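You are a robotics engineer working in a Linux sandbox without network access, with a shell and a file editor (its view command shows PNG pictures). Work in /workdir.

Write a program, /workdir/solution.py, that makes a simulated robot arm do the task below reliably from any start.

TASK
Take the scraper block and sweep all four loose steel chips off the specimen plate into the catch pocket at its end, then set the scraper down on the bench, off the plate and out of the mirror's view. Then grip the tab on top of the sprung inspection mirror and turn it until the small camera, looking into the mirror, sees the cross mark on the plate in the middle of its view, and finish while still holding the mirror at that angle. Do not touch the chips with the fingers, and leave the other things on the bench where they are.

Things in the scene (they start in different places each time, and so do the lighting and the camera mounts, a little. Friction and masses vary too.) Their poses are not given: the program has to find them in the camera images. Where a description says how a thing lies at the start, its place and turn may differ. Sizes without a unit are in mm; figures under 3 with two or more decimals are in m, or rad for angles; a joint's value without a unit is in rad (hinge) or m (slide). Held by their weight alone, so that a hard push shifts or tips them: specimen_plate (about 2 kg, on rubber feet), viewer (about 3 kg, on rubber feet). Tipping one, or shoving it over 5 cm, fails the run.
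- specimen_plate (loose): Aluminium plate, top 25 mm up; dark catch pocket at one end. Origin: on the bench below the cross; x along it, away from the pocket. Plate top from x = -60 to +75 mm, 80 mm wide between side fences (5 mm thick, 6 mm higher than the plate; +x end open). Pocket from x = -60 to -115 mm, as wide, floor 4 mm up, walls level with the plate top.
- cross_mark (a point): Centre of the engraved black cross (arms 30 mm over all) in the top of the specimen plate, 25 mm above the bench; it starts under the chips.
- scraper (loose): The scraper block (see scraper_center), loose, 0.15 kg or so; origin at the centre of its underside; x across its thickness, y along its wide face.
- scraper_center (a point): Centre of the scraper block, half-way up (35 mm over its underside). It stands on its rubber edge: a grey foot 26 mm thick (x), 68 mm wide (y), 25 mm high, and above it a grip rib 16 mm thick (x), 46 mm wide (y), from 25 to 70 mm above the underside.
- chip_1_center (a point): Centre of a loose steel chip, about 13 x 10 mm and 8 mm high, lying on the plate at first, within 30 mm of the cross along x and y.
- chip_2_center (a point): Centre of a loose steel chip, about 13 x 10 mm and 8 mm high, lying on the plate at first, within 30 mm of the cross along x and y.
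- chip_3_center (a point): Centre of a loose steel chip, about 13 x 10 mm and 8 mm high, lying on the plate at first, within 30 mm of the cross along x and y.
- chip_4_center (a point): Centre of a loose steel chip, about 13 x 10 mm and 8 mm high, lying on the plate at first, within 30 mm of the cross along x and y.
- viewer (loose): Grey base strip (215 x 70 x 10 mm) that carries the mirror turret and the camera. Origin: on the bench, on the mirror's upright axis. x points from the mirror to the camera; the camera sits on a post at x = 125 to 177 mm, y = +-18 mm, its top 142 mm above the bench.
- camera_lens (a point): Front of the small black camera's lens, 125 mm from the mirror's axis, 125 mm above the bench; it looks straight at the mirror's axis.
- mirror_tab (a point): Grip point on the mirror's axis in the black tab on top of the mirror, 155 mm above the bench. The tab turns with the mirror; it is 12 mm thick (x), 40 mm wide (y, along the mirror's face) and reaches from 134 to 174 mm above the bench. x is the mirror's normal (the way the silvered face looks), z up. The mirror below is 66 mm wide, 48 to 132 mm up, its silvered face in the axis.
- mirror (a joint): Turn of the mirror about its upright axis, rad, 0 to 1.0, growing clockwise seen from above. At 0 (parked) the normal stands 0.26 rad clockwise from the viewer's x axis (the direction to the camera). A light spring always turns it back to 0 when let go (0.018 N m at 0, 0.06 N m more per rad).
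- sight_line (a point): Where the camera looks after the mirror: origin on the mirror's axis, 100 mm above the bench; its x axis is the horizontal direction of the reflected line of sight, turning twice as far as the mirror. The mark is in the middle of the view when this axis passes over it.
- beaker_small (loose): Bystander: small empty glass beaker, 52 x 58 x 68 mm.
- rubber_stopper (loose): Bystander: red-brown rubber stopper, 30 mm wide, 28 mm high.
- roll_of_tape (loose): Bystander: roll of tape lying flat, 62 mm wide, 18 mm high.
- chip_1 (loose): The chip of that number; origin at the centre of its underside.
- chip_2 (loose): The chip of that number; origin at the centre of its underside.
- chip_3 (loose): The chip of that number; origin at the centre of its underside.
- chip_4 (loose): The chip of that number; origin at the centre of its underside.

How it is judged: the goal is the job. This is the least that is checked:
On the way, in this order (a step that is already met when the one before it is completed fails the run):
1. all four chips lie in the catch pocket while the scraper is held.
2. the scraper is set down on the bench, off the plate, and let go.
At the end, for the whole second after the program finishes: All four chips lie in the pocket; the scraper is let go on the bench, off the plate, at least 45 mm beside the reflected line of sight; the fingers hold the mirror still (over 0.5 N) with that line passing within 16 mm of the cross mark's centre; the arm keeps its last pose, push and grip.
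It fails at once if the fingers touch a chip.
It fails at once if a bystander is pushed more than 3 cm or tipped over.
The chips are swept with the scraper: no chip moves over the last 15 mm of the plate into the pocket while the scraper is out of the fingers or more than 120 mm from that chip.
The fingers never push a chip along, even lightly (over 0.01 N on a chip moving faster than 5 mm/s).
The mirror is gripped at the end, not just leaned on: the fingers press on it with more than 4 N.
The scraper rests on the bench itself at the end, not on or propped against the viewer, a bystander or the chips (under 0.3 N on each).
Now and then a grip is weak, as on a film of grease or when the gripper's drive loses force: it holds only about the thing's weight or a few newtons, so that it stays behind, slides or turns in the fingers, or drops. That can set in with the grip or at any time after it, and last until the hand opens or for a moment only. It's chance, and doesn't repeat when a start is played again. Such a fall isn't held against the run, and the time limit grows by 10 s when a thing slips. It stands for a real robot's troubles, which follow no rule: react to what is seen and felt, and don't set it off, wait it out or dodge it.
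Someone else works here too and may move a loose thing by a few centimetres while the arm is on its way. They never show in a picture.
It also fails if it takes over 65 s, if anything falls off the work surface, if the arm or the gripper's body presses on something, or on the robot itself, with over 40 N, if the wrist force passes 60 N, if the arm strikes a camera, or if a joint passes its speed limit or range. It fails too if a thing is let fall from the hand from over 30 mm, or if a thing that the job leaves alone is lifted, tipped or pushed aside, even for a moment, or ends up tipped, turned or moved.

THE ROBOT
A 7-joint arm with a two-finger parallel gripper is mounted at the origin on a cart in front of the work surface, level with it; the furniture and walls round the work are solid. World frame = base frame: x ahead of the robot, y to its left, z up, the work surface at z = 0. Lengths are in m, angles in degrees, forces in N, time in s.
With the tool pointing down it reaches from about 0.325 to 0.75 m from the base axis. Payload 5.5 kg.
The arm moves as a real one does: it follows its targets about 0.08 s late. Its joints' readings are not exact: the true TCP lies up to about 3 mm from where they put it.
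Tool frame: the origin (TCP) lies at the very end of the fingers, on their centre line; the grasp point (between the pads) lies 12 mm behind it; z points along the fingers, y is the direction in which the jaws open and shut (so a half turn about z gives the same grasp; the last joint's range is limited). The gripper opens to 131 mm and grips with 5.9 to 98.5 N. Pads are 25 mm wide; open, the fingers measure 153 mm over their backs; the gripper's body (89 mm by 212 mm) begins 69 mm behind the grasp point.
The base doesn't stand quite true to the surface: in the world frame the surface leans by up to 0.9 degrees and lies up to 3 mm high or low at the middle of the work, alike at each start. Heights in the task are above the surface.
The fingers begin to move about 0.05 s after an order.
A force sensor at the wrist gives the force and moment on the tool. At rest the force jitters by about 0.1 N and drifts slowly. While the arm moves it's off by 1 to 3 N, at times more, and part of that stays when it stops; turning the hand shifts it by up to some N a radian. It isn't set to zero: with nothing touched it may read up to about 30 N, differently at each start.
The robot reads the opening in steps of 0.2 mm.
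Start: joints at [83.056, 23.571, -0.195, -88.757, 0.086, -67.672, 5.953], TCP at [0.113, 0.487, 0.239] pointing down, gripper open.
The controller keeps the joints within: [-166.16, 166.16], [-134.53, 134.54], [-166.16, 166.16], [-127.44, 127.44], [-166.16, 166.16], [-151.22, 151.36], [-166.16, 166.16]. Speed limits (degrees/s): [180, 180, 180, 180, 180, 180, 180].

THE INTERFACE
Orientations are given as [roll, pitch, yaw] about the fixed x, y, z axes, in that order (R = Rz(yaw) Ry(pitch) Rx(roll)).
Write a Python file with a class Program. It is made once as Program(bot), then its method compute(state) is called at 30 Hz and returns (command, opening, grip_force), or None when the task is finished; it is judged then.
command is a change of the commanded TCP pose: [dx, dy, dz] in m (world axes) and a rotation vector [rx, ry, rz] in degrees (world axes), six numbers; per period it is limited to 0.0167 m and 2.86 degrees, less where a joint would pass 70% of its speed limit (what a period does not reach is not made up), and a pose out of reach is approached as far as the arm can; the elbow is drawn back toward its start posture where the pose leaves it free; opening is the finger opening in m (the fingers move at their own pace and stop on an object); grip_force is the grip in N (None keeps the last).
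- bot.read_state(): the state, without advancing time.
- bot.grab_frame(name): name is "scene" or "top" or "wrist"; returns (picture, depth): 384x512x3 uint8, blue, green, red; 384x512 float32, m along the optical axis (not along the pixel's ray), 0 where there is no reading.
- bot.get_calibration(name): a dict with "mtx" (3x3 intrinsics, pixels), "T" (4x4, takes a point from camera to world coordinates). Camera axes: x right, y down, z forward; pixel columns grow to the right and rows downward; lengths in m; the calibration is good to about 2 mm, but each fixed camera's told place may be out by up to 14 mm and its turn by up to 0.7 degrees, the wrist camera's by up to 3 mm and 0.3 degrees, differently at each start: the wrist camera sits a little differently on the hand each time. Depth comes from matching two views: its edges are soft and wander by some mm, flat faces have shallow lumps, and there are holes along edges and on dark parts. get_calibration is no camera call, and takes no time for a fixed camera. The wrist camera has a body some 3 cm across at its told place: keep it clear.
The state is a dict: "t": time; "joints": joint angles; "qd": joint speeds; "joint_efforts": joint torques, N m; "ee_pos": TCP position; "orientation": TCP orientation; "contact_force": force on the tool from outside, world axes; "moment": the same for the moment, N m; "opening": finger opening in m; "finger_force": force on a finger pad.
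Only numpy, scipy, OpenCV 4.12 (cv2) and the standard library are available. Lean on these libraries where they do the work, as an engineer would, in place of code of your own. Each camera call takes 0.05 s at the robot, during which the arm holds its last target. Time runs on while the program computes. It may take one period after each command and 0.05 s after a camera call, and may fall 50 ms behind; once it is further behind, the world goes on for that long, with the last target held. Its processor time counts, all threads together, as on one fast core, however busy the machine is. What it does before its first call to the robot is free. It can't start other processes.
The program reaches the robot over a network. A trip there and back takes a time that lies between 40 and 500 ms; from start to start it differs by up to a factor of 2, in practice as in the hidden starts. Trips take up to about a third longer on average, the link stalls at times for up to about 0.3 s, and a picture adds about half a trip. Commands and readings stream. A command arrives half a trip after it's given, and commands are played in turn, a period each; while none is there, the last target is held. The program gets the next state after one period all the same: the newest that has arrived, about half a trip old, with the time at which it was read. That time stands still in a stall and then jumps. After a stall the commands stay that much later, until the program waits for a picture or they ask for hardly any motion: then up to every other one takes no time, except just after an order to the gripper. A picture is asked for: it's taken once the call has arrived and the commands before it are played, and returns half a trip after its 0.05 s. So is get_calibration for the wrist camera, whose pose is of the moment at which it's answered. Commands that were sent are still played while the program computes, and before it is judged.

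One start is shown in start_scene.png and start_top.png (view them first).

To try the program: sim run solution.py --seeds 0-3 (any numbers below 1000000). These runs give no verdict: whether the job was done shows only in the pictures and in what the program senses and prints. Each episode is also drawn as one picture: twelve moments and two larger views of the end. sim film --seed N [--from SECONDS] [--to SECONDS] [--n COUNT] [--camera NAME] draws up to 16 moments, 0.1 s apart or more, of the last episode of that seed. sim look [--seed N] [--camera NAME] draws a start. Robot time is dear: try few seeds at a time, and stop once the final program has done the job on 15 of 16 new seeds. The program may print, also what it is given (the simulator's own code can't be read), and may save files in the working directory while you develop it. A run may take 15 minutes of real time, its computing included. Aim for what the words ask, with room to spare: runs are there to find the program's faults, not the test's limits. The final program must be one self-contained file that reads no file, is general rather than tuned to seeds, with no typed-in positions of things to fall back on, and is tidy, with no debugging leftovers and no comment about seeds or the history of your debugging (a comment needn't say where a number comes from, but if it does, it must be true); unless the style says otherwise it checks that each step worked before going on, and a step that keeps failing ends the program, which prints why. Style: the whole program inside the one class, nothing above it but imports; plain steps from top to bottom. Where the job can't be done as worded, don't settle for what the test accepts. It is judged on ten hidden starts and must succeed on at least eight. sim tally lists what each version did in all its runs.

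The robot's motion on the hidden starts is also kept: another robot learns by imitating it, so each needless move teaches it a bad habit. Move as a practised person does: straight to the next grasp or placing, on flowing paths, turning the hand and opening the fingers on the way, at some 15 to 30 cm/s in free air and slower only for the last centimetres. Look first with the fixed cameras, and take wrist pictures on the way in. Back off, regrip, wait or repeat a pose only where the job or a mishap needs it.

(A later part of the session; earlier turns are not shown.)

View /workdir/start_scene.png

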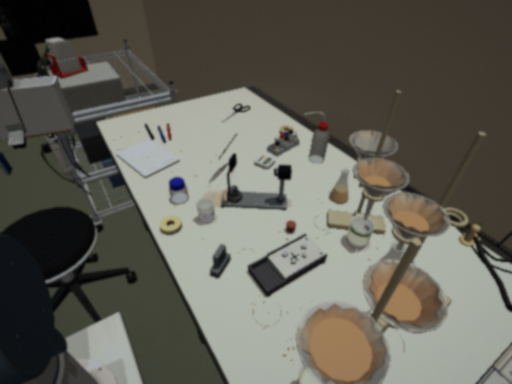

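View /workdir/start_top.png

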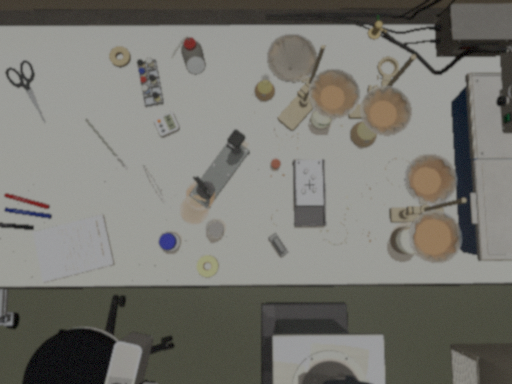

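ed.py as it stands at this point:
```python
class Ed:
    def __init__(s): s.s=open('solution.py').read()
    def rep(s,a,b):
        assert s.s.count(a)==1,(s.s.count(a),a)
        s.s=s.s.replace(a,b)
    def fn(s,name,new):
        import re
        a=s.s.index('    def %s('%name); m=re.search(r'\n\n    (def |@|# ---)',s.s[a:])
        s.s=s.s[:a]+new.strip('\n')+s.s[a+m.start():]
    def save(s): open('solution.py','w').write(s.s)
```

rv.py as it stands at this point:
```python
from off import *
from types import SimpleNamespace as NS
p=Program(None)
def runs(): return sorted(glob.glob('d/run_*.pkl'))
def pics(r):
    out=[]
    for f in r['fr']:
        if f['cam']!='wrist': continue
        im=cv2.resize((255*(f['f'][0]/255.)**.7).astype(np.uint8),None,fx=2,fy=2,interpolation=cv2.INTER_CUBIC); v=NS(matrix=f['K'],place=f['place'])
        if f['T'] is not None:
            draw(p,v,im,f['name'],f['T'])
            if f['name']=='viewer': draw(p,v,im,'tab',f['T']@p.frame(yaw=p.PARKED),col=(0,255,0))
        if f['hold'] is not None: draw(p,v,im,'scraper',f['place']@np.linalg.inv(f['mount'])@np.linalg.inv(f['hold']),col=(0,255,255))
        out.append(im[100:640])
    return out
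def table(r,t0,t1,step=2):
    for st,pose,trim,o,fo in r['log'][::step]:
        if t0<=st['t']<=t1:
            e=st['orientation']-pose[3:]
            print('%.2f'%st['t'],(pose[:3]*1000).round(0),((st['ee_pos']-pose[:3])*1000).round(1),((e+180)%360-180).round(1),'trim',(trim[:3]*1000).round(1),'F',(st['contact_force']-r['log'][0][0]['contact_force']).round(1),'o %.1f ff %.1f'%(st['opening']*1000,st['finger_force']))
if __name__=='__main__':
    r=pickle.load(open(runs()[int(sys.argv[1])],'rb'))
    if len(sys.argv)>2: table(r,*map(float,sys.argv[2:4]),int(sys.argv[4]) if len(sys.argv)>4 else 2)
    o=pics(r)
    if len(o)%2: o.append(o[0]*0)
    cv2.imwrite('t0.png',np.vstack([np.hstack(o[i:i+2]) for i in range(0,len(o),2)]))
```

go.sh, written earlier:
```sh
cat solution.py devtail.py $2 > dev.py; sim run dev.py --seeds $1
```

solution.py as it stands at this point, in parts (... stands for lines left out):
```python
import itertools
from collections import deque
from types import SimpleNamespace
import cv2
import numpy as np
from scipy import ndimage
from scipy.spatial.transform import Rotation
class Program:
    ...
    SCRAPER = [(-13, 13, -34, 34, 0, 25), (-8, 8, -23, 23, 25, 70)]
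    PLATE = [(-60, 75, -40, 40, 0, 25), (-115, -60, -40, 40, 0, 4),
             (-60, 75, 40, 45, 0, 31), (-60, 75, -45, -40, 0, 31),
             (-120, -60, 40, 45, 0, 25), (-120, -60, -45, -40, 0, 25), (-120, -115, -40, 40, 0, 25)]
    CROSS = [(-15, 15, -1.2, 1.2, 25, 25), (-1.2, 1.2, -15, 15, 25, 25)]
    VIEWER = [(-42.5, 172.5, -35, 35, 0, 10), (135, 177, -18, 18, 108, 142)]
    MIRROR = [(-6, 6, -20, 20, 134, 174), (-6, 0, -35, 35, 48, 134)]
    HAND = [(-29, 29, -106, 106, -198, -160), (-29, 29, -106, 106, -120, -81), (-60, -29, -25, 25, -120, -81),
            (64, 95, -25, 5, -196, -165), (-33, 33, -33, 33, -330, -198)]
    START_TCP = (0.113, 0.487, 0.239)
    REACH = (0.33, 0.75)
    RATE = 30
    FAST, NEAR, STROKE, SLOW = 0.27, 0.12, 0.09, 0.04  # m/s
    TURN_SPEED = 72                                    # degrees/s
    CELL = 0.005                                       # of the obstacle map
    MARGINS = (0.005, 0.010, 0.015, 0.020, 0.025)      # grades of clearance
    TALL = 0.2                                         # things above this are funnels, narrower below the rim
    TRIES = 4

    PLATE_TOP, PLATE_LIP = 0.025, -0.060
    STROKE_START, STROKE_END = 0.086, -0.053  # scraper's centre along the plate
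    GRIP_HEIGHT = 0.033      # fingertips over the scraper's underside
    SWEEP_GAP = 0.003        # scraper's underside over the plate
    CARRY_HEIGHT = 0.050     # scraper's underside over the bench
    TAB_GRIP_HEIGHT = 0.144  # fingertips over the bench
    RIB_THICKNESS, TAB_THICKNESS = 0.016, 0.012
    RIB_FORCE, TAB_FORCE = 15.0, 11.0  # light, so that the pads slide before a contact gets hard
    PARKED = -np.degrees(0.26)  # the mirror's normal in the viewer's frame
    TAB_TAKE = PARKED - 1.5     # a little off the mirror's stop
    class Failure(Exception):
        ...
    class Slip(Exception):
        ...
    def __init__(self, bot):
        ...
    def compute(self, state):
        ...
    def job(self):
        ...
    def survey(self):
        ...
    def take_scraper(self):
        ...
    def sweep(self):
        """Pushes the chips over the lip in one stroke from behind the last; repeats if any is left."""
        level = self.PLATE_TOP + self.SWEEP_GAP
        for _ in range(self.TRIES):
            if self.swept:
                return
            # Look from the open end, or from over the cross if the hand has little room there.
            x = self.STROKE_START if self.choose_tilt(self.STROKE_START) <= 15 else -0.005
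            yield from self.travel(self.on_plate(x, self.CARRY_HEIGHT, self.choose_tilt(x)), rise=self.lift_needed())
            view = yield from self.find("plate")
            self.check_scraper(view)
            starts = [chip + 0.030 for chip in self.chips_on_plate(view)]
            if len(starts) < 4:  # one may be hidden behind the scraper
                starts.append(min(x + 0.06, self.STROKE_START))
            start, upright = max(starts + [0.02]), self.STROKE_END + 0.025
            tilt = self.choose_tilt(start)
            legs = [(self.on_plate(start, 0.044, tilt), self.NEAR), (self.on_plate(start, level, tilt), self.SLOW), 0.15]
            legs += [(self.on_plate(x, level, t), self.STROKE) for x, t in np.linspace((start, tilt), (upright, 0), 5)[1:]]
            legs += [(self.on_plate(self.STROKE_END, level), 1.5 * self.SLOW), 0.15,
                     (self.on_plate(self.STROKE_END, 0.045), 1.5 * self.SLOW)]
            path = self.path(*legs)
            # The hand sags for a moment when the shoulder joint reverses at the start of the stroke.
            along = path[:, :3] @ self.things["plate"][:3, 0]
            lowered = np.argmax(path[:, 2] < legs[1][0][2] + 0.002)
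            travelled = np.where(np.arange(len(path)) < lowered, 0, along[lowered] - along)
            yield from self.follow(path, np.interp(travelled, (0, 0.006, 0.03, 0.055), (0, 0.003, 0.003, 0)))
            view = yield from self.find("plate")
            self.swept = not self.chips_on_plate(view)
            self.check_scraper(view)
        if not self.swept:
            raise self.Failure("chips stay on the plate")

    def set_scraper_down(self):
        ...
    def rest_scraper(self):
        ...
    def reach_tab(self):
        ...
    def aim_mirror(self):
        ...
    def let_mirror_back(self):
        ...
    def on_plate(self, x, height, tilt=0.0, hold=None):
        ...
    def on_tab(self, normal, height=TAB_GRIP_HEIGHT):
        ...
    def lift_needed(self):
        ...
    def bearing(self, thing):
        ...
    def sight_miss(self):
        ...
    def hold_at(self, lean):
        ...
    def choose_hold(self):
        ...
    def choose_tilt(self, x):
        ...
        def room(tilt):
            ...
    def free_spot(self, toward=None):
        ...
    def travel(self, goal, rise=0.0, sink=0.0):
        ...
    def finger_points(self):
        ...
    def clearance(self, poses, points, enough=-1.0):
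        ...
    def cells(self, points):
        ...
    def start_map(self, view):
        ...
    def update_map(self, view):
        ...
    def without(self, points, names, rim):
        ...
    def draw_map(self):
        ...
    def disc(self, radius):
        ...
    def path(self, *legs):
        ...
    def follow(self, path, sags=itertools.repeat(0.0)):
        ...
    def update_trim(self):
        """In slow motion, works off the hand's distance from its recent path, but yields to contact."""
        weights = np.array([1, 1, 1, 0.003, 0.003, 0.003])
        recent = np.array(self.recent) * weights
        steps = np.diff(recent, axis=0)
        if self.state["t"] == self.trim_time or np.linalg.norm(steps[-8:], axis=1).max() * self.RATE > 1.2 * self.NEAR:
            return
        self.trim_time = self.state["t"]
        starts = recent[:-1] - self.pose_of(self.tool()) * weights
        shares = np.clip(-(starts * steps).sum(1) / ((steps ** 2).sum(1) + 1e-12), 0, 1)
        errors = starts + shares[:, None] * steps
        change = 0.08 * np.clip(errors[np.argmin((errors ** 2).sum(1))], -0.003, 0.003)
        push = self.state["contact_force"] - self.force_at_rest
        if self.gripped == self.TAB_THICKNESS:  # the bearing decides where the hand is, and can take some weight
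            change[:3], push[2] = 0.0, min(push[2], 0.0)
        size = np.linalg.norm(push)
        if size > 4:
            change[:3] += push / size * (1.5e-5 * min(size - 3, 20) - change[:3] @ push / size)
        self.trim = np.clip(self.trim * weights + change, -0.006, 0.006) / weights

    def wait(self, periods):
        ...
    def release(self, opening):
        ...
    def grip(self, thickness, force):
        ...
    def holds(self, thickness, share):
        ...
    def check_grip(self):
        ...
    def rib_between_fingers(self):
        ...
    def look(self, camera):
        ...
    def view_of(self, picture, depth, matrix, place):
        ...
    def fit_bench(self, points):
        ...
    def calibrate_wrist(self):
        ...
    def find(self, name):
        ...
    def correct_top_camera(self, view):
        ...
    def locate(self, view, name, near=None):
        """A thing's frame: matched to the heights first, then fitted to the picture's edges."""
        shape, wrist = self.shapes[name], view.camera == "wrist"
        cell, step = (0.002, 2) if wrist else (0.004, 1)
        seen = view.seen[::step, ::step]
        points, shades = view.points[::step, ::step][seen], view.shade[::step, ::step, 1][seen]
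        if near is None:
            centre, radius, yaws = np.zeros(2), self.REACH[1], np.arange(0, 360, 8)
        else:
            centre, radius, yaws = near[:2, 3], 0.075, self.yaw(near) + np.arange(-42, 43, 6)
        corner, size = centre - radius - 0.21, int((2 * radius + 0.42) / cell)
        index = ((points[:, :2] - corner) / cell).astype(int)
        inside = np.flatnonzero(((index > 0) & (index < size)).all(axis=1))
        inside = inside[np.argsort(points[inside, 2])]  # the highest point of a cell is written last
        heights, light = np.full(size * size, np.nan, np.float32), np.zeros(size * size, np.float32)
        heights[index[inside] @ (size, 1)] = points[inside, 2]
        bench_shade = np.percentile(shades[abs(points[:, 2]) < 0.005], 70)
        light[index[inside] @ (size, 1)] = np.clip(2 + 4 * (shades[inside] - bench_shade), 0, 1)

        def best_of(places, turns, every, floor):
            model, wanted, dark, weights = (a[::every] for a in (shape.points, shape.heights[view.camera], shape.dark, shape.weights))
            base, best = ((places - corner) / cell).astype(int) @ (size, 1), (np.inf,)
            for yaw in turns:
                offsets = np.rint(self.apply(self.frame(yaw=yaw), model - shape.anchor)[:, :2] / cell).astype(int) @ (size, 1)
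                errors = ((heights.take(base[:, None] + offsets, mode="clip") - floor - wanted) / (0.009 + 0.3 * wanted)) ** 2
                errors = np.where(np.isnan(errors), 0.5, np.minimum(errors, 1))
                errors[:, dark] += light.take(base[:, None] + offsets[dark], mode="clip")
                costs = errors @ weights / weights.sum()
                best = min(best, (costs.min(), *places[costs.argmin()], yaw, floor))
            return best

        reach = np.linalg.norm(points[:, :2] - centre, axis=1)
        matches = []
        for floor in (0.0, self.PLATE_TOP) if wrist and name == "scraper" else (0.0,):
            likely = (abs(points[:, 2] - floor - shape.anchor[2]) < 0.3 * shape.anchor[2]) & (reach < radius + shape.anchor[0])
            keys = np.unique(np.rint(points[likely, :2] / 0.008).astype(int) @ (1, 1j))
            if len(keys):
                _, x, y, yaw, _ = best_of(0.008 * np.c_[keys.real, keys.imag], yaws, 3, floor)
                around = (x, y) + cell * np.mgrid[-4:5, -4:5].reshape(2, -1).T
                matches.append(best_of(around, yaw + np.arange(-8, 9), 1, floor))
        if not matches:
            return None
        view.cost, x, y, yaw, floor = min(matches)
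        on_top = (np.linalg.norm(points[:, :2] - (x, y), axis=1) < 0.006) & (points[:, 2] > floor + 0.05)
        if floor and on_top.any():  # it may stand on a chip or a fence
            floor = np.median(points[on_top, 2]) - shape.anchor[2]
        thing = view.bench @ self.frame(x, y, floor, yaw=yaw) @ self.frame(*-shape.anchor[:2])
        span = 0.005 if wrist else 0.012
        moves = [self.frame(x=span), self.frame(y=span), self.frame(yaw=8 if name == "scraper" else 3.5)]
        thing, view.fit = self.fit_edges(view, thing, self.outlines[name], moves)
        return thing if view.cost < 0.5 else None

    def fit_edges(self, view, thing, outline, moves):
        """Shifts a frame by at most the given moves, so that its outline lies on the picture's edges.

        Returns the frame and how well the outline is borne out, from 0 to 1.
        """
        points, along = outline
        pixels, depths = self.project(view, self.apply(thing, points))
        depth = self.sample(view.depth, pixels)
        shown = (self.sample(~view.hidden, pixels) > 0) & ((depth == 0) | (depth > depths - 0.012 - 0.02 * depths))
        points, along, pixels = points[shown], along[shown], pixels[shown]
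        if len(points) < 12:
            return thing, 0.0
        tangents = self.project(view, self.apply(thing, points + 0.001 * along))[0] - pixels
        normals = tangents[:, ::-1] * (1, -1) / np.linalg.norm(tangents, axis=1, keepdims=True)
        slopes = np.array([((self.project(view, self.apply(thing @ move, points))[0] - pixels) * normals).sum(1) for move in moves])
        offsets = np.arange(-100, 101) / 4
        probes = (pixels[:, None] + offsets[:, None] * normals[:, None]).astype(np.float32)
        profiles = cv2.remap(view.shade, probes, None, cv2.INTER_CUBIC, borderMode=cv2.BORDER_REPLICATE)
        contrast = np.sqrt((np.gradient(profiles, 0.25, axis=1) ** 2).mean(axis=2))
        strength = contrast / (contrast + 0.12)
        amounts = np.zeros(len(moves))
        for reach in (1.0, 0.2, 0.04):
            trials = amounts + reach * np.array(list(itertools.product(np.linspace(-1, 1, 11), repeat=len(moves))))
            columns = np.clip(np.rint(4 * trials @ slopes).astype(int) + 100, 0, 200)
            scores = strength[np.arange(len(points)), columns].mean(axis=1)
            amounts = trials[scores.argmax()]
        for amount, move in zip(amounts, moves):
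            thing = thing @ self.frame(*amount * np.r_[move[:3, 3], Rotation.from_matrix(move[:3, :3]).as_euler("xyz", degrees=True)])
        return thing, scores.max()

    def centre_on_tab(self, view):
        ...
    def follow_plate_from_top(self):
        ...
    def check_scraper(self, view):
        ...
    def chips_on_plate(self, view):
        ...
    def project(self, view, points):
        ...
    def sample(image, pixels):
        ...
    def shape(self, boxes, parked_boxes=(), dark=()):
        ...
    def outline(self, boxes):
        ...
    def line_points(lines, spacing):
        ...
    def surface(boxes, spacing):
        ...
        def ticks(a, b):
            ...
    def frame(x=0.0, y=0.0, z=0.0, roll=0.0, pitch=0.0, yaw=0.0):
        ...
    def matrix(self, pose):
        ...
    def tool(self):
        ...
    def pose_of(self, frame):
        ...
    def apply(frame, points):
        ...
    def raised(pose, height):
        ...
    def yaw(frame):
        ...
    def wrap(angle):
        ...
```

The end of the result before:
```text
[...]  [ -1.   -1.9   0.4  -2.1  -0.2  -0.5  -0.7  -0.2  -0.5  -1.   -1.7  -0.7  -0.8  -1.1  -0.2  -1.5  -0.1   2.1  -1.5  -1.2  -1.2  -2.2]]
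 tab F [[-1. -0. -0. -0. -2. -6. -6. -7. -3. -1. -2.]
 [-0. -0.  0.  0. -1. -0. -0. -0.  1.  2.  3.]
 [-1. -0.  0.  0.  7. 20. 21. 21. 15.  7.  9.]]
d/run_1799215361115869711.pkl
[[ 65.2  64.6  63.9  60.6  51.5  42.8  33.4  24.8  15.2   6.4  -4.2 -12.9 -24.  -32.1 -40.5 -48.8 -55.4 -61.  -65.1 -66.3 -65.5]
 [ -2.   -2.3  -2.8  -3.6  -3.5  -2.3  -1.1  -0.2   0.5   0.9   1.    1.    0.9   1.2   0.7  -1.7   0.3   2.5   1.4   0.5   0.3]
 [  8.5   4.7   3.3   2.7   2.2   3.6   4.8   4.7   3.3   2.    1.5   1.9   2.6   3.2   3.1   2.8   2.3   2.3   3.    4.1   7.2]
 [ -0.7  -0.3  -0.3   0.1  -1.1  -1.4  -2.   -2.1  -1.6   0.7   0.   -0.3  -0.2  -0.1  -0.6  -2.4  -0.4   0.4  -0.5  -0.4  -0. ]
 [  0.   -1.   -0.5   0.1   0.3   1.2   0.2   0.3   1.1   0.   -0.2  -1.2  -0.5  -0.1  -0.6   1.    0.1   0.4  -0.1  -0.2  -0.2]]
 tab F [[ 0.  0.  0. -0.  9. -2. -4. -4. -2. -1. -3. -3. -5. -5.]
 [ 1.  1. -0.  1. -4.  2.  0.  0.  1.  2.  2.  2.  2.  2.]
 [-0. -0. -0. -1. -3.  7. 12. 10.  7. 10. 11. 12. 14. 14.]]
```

```bash
cd /workdir; python3 - <<'E'
from ed import Ed
e=Ed()
e.rep('''        amounts = np.zeros(len(moves))
        for reach in (1.0, 0.2, 0.04):
            trials = amounts + reach * np.array(list(itertools.product(np.linspace(-1, 1, 11), repeat=len(moves))))
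''','''        amounts, counts = np.zeros(len(moves)), np.ceil(np.percentile(abs(slopes), 90, axis=1) / 1.3) + 1
        for reach, count in ((counts / counts, counts), (1.5 / counts, 0 * counts + 5)):
            axes = [r * np.linspace(-1, 1, 2 * int(n) + 1) for r, n in zip(reach, count)]
            trials = amounts + np.reshape(np.meshgrid(*axes), (len(moves), -1)).T
''')
e.rep('''        amounts, counts = np.zeros(len(moves)), np.ceil(np.percentile(abs(slopes), 90, axis=1) / 1.3) + 1
        for reach, count in ((counts / counts, counts), (1.5 / counts, 0 * counts + 5)):
            axes = [r * np.linspace(-1, 1, 2 * int(n) + 1) for r, n in zip(reach, count)]
''','''        counts = np.ceil(np.percentile(abs(slopes), 95, axis=1) / 1.5).astype(int) + 1  # steps of about a pixel
        amounts = np.zeros(len(moves))
        for axes in ([np.linspace(-1, 1, 2 * n + 1) for n in counts], [np.linspace(-1.25, 1.25, 11) / n for n in counts]):
''')
e.rep('''        span = 0.005 if wrist else 0.012
        moves = [self.frame(x=span), self.frame(y=span), self.frame(yaw=8 if name == "scraper" else 3.5)]
''','''        if name == "scraper":
            moves = [self.frame(x=0.005 if wrist else 0.012), self.frame(y=0.005 if wrist else 0.012), self.frame(yaw=8)]
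        else:
            moves = [self.frame(x=0.012), self.frame(y=0.007 if wrist else 0.012), self.frame(yaw=3.5)]
''')
e.rep("np.arange(-100, 101) / 4","np.arange(-140, 141) / 4")
e.rep("astype(int) + 100, 0, 200)","astype(int) + 140, 0, 280)")
e.rep("SWEEP_GAP = 0.003  ","SWEEP_GAP = 0.0025 ")
e.rep("(0, 0.003, 0.003, 0)","(0, 0.0025, 0.0025, 0)")
e.rep("min(push[2], 0.0)","push[2] - np.clip(push[2], 0, 10)")
e.save()
E
cat > re.py <<'E'
E
rm re.py; cat > redo.py <<'E'
from rv import *
class B2:
    def grab_frame(s,n): return s.f['f']
    def get_calibration(s,n): return dict(mtx=s.f['K'],T=s.f['place'] if n!='wrist' else tool(s.f['st'])@s.f['mount'])
    def read_state(s): return s.f['st']
def tool(st): return p.frame(*st['ee_pos'],*st['orientation'])
def view_for(f):
    p.bot=B2(); p.bot.f=f; p.mount=p.told_mount=f['mount']; p.hold=f['hold']; p.gripped=.016 if f['name']=='plate' and f['hold'] is not None else None
    return p.look(f['cam'])
if __name__=='__main__':
  for fn in runs()[-int(sys.argv[1]):]:
    r=pickle.load(open(fn,'rb')); s=''
    for f in r['fr']:
        if f['cam']!='wrist' or f['T'] is None: continue
        t=time.process_time(); v=view_for(f); T=p.locate(v,f['name'],f['near']); t=time.process_time()-t
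        fe=p.fit_edges; p.fit_edges=lambda v,T,o,m:(T,0); fit=v.fit; B=p.locate(v,f['name'],f['near']); del p.fit_edges
        D=np.linalg.inv(tool(f['st'])@f['mount']@np.linalg.inv(f['place'])@f['T'])@T; E=np.linalg.inv(B)@T
        s+='| %s %.2f %.0fms %4.1f %4.1f %4.1f (%4.1f %4.1f %4.1f)'%(f['name'][0],fit,t*1000,*D[:2,3]*1000,p.yaw(D),*E[:2,3]*1000,p.yaw(E))
    print(s)
E
OMP_NUM_THREADS=1 python3 redo.py 9
```

```text
| s 0.62 38ms  0.1  0.1  0.2 ( 0.5 -1.7  3.2)| p 0.69 83ms -0.1 -0.0 -0.1 ( 2.5 -0.8  0.0)| p 0.58 93ms  0.1  0.0  0.0 (-1.1 -1.4 -0.0)| s 0.66 38ms -0.1  0.1 -0.0 ( 0.1  0.7  0.0)| v 0.69 42ms  2.6 -0.1  0.1 ( 0.6  0.9 -0.7)
| s 0.63 31ms -0.0  0.1 -0.3 (-1.1  0.8  1.2)| p 0.69 66ms -0.0  0.1  0.0 (-1.7 -1.2 -0.4)| p 0.70 90ms -0.2 -0.1  0.0 ( 0.4 -1.8 -1.1)| s 0.70 41ms -0.1  0.0 -0.2 ( 0.8  0.0  2.0)| v 0.71 41ms  2.6  0.1 -0.1 ( 3.9  3.2 -0.3)
| s 0.54 30ms  0.0 -0.0  0.1 (-0.7  2.7 -0.0)| p 0.66 59ms -0.1  0.0  0.0 (-0.4  0.4 -0.4)| p 0.64 61ms  0.0 -0.2  0.1 (-4.3 -1.4  0.0)| s 0.61 35ms  0.2 -0.3  0.1 (-1.6 -1.2 -1.7)| v 0.73 48ms  2.5 -0.2  0.0 ( 4.2 -1.5  1.9)
| s 0.61 33ms -0.0  0.0 -0.0 ( 0.4 -0.2  2.0)| p 0.56 55ms  0.1  0.3 -0.1 ( 1.9 -2.5 -0.7)| p 0.53 63ms  0.0  0.1  0.0 ( 2.1 -1.0  0.0)| s 0.58 39ms  0.4 -0.7  0.6 (-1.5  0.0  0.6)| v 0.63 50ms  2.4  0.1 -0.0 ( 3.9  2.3 -0.1)
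| s 0.64 31ms  0.1  1.2  0.2 (-0.5 -4.0 -2.8)| p 0.67 52ms  0.0  0.2 -0.0 ( 6.2 -1.0 -1.0)| p 0.61 62ms  0.1  0.1 -0.0 ( 0.2 -0.2 -0.9)| s 0.60 32ms  0.0 -1.0  0.1 (-0.6 -1.4  1.7)| v 0.64 45ms  2.6  0.2 -0.1 ( 3.9 -1.8  0.3)
| s 0.61 30ms -0.1  0.0 -0.6 (-0.7  0.9 -0.4)| p 0.58 57ms  7.9 -0.1  0.1 ( 6.6 -1.6  0.7)| p 0.58 63ms  0.0 -0.4 -0.0 (-1.5  0.2  0.1)| s 0.61 33ms  0.0  0.0 -0.1 ( 0.0 -1.3  1.1)| v 0.67 45ms  0.9  0.3 -0.0 ( 3.6  4.4 -2.1)
| s 0.62 32ms -0.1 -0.1  0.1 (-1.3  0.4  1.2)| p 0.68 67ms -0.0 -0.1  0.1 ( 2.1 -1.2 -0.4)| p 0.69 66ms  0.0  0.1  0.0 (-1.5 -1.4 -2.1)| s 0.64 36ms -0.1  0.4 -0.4 (-0.9 -0.8  4.3)| v 0.73 44ms  0.1  0.2 -0.1 ( 0.6 -0.3  2.0)
| s 0.58 32ms  0.0  0.1 -0.4 ( 1.2  2.1 -1.6)| p 0.67 69ms -0.1 -0.1 -0.0 ( 1.5 -1.9 -0.6)| p 0.67 81ms  0.1  0.0  0.0 ( 0.0 -0.8 -2.0)| s 0.61 47ms  0.0 -0.0  0.2 (-0.6  0.8 -3.4)| v 0.71 61ms  0.0  0.1  0.0 ( 3.9  2.9 -0.8)
| s 0.67 39ms -0.2  0.2  0.3 (-0.7 -2.1  4.4)| p 0.62 74ms -0.0 -0.0  0.0 (-1.3  0.2 -0.4)| p 0.60 75ms  0.1  0.0 -0.1 ( 1.1 -0.0  0.0)| s 0.69 44ms  0.1 -0.2 -0.3 ( 0.1 -2.7  0.7)| v 0.67 56ms  0.0  0.3 -0.2 ( 0.3 -0.6 -0.2)
```

```bash
cd /workdir; python3 - <<'E'
from ed import Ed
e=Ed()
e.rep("self.frame(y=0.005 if wrist else 0.012), self.frame(yaw=8)","self.frame(y=0.007 if wrist else 0.012), self.frame(yaw=8)")
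e.rep("self.frame(y=0.007 if wrist else 0.012), self.frame(yaw=3.5)","self.frame(y=0.009 if wrist else 0.012), self.frame(yaw=3.5)")
e.save()
E
cat > inj.txt <<'E'

Dev=Program
class Program(Dev):
    # loosens the fingers DELAY s after the n-th grip, until the program opens the hand
    def compute(s,st):
        if not hasattr(s,'n'): s.n=0; s.was=None; s.t0=None; s.over=False
        if s.gripped and not s.was:
            s.n+=1
            if s.n==GRIP: s.t0=st['t']+DELAY; s.th=s.gripped
        s.was=s.gripped
        act=s.t0 is not None and st['t']>s.t0 and not s.over
        if act and st['t']>s.t0+.1:
            st=dict(st,finger_force=min(st['finger_force'],4.7))
            if not hasattr(s,'said'): s.said=print('INJECT',st['t'],st['ee_pos']*1000)
        r=Dev.compute(s,st)
        if r and act:
            if r[1]>0: s.over=True
            else: r=(r[0],s.th+.0007 if st['t']<s.t0+.5 else 0,5.9)
        return r
E
cat > inj.sh <<'E'
(cat inj.txt; echo "GRIP=$2;DELAY=$3") > inj_tail.txt; sh go.sh $1 inj_tail.txt | grep -v "rib\|tab \[\|top shift" | cut -c1-150
E
sh inj.sh 0 1 0.1; sh inj.sh 2 1 0.9; sh inj.sh 4 1 3.8;  sh inj.sh 5 2 0.3
```

```text
seed 0: ran (16.97 s, 0.4 s of it while the program computed)
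  peaks (forces smoothed over 0.04 s; joint_speed as a share of its limit): {'wrist_N': 12.59, 'joint_speed': 0.32}
  printed:
    2.5 wrist scraper c0.14 f0.58 ('d', array([ 1.6, -0.3, -0. ]), np.float64(-1.2)) err [1.1 0.9 0.8] mv [ 0.5 -0.2 -1.1] pose [180.8  -0.4 110. ]
    INJECT 4.275 [384.2 309.3  36.3]
    Scraper: the grip has gone weak; taking it again.
    5.5 wrist scraper c0.21 f0.64 ('d', array([-0.4, -0.5, -0.2]), np.float64(0.3)) err [-0.6 -0.7  2.2] mv [-0.9 -0.9 -0.4] pose [180.6  -0.2 108.8]
    Scraper: the grip has gone weak; taking it again.
    7.7 wrist scraper c0.23 f0.59 ('d', array([ 0.6, -0.5, -0.3]), np.float64(0.6)) err [-1.  -1.1  2.7] mv [-0.8 -0.9 -1.1] pose [180.6  -0.2 109.1]
    10.7 wrist plate c0.20 f0.61 ('d', array([ 7.6, -0.1,  0.1]), np.float64(0.7)) err [0.7 2.  0.5] mv [ 0.1 -0.4  0. ] pose [180.6   0.3  70. ]
    Scraper: it has slid in the fingers; taking it again.
    13.2 wrist scraper c0.28 f0.41 ('d', array([-4.3, -8.9,  0.1]), np.float64(-1.0)) err [-1.2  1.1  1.6] mv [-0.3 -0.6 -0.2] pose [180.7   0.2  70. 
    Scraper: the grip didn't take; taking it again.
    Stopped: the scraper keeps slipping
    miss mm -335.1 open 0.025905 ff 15.0 t 15.6083
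seed 0 drawn, picture: /workdir/pics/film_25_0.png
1 run
seed 2: stopped at 6.21 s: the force at the wrist passed 60 N (6.21 s, 0.38 s of it while the program computed)
  peaks (forces smoothed over 0.04 s; joint_speed as a share of its limit): {'wrist_N': 67.18, 'joint_speed': 0.27}; upsets: ['scraper was moved 19 mm
  printed:
    2.8 wrist scraper c0.17 f0.65 ('d', array([15.3, -7.1, -0.1]), np.float64(-2.4)) err [0.4 2.1 1. ] mv [ 0.   0.7 -0.4] pose [180.6   0.   55. ]
    INJECT 5.375 [363.9 252.6  84.1]
    Scraper: the grip has gone weak; taking it again.
seed 2 drawn, picture: /workdir/pics/film_26_2.png
1 run
seed 4: ran (22.54 s, 0.42 s of it while the program computed)
  peaks (forces smoothed over 0.04 s; joint_speed as a share of its limit): {'wrist_N': 15.77, 'joint_speed': 0.32}
  printed:
    2.6 wrist scraper c0.15 f0.65 ('d', array([ 0.2,  1.9, -0. ]), np.float64(0.6)) err [0.4 2.7 0.4] mv [ 0.1  1.2 -0.8] pose [180.9   0.3  58. ]
    6.5 wrist plate c0.22 f0.67 ('d', array([6.1, 0.2, 0.2]), np.float64(0.6)) err [ 0.1  0.8 -0. ] mv [ 0.5  0.  -0.9] pose [174.6   0.2  72.5]
      chips [-18.0, 41.0, -38.0, 23.0]
    INJECT 8.1417 [573.7  76.6  61.1]
    Scraper: the grip has gone weak; taking it again.
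    9.2 wrist scraper c0.28 f0.62 ('d', array([-7.4,  2.5,  0.1]), np.float64(-0.0)) err [-1.4 -0.9  1. ] mv [-0.2  0.9 -0.4] pose [180.5   0.3  73.1]
    11.1 wrist plate c0.23 f0.67 ('d', array([0.3, 0.2, 0. ]), np.float64(0.1)) err [ 0.1 -0.9  0.8] mv [ 0.2 -0.1 -0. ] pose [174.5   0.3  73.1]
      chips [-22.0, -7.0, -37.0, -7.0]
    14.3 wrist plate c0.19 f0.61 ('d', array([-0.2,  0.1,  0. ]), np.float64(-0.0)) err [ 0.8  0.4 -0. ] mv [0.2 0.3 0.3] pose [180.5   0.3  73.2]
      chips []
    16.4 wrist scraper c0.21 f0.67 ('d', array([ 0. , -1.1, -0.2]), np.float64(0.1)) err [-0.  -1.1 -0.4] mv [-0.5  0.5 -0.2] pose [180.5   0.2  73.2]
    18.1 wrist viewer c0.26 f0.69 ('d', array([2.4, 2.7, 0.7]), np.float64(0.9)) err [-1.   0.3 -0.4] mv [ 0.5 -0.2 -0.5] pose [180.5   0.3  53.5]
    18.3 top plate c0.21 f0.49 ('d', array([ 0.6, -0.4,  0.1]), np.float64(0.1)) err [-0.7 -0.1 -0.5] mv [ 0.5 -0.2 -0.5] pose [180.5   0.3  53.5]
    Done: chips in the pocket, scraper on the bench, mirror held on the cross.
    miss mm -0.2 open 0.01188 ff 11.0 t 21.2
    final fit 0.68 [0.6 0.8] -0.00
seed 4 drawn, picture: /workdir/pics/film_27_4.png
1 run
seed 5: stopped at 9.76 s: the force at the wrist passed 60 N (9.76 s, 0.23 s of it while the program computed)
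  peaks (forces smoothed over 0.04 s; joint_speed as a share of its limit): {'wrist_N': 60.31, 'joint_speed': 0.4}
  printed:
    3.0 wrist scraper c0.14 f0.66 ('d', array([ 0.4, -6.5, -0. ]), np.float64(1.8)) err [0.4 2.1 0.5] mv [-0.3  1.1 -1.3] pose [180.3  -0.6 145. ]
    Scraper: the grip has gone weak; taking it again.
    6.9 wrist scraper c0.12 f0.64 ('d', array([ -7.4,   3.6, -24.7]), np.float64(1.8)) err [ 0.8 -0.   0.6] mv [-0.1  0.   0. ] pose [180.1  -0.4 144.
    INJECT 8.875 [462.9 206.6  45.2]
    Scraper: the grip has gone weak; taking it again.
seed 5 drawn, picture: /workdir/pics/film_28_5.png
1 run
```

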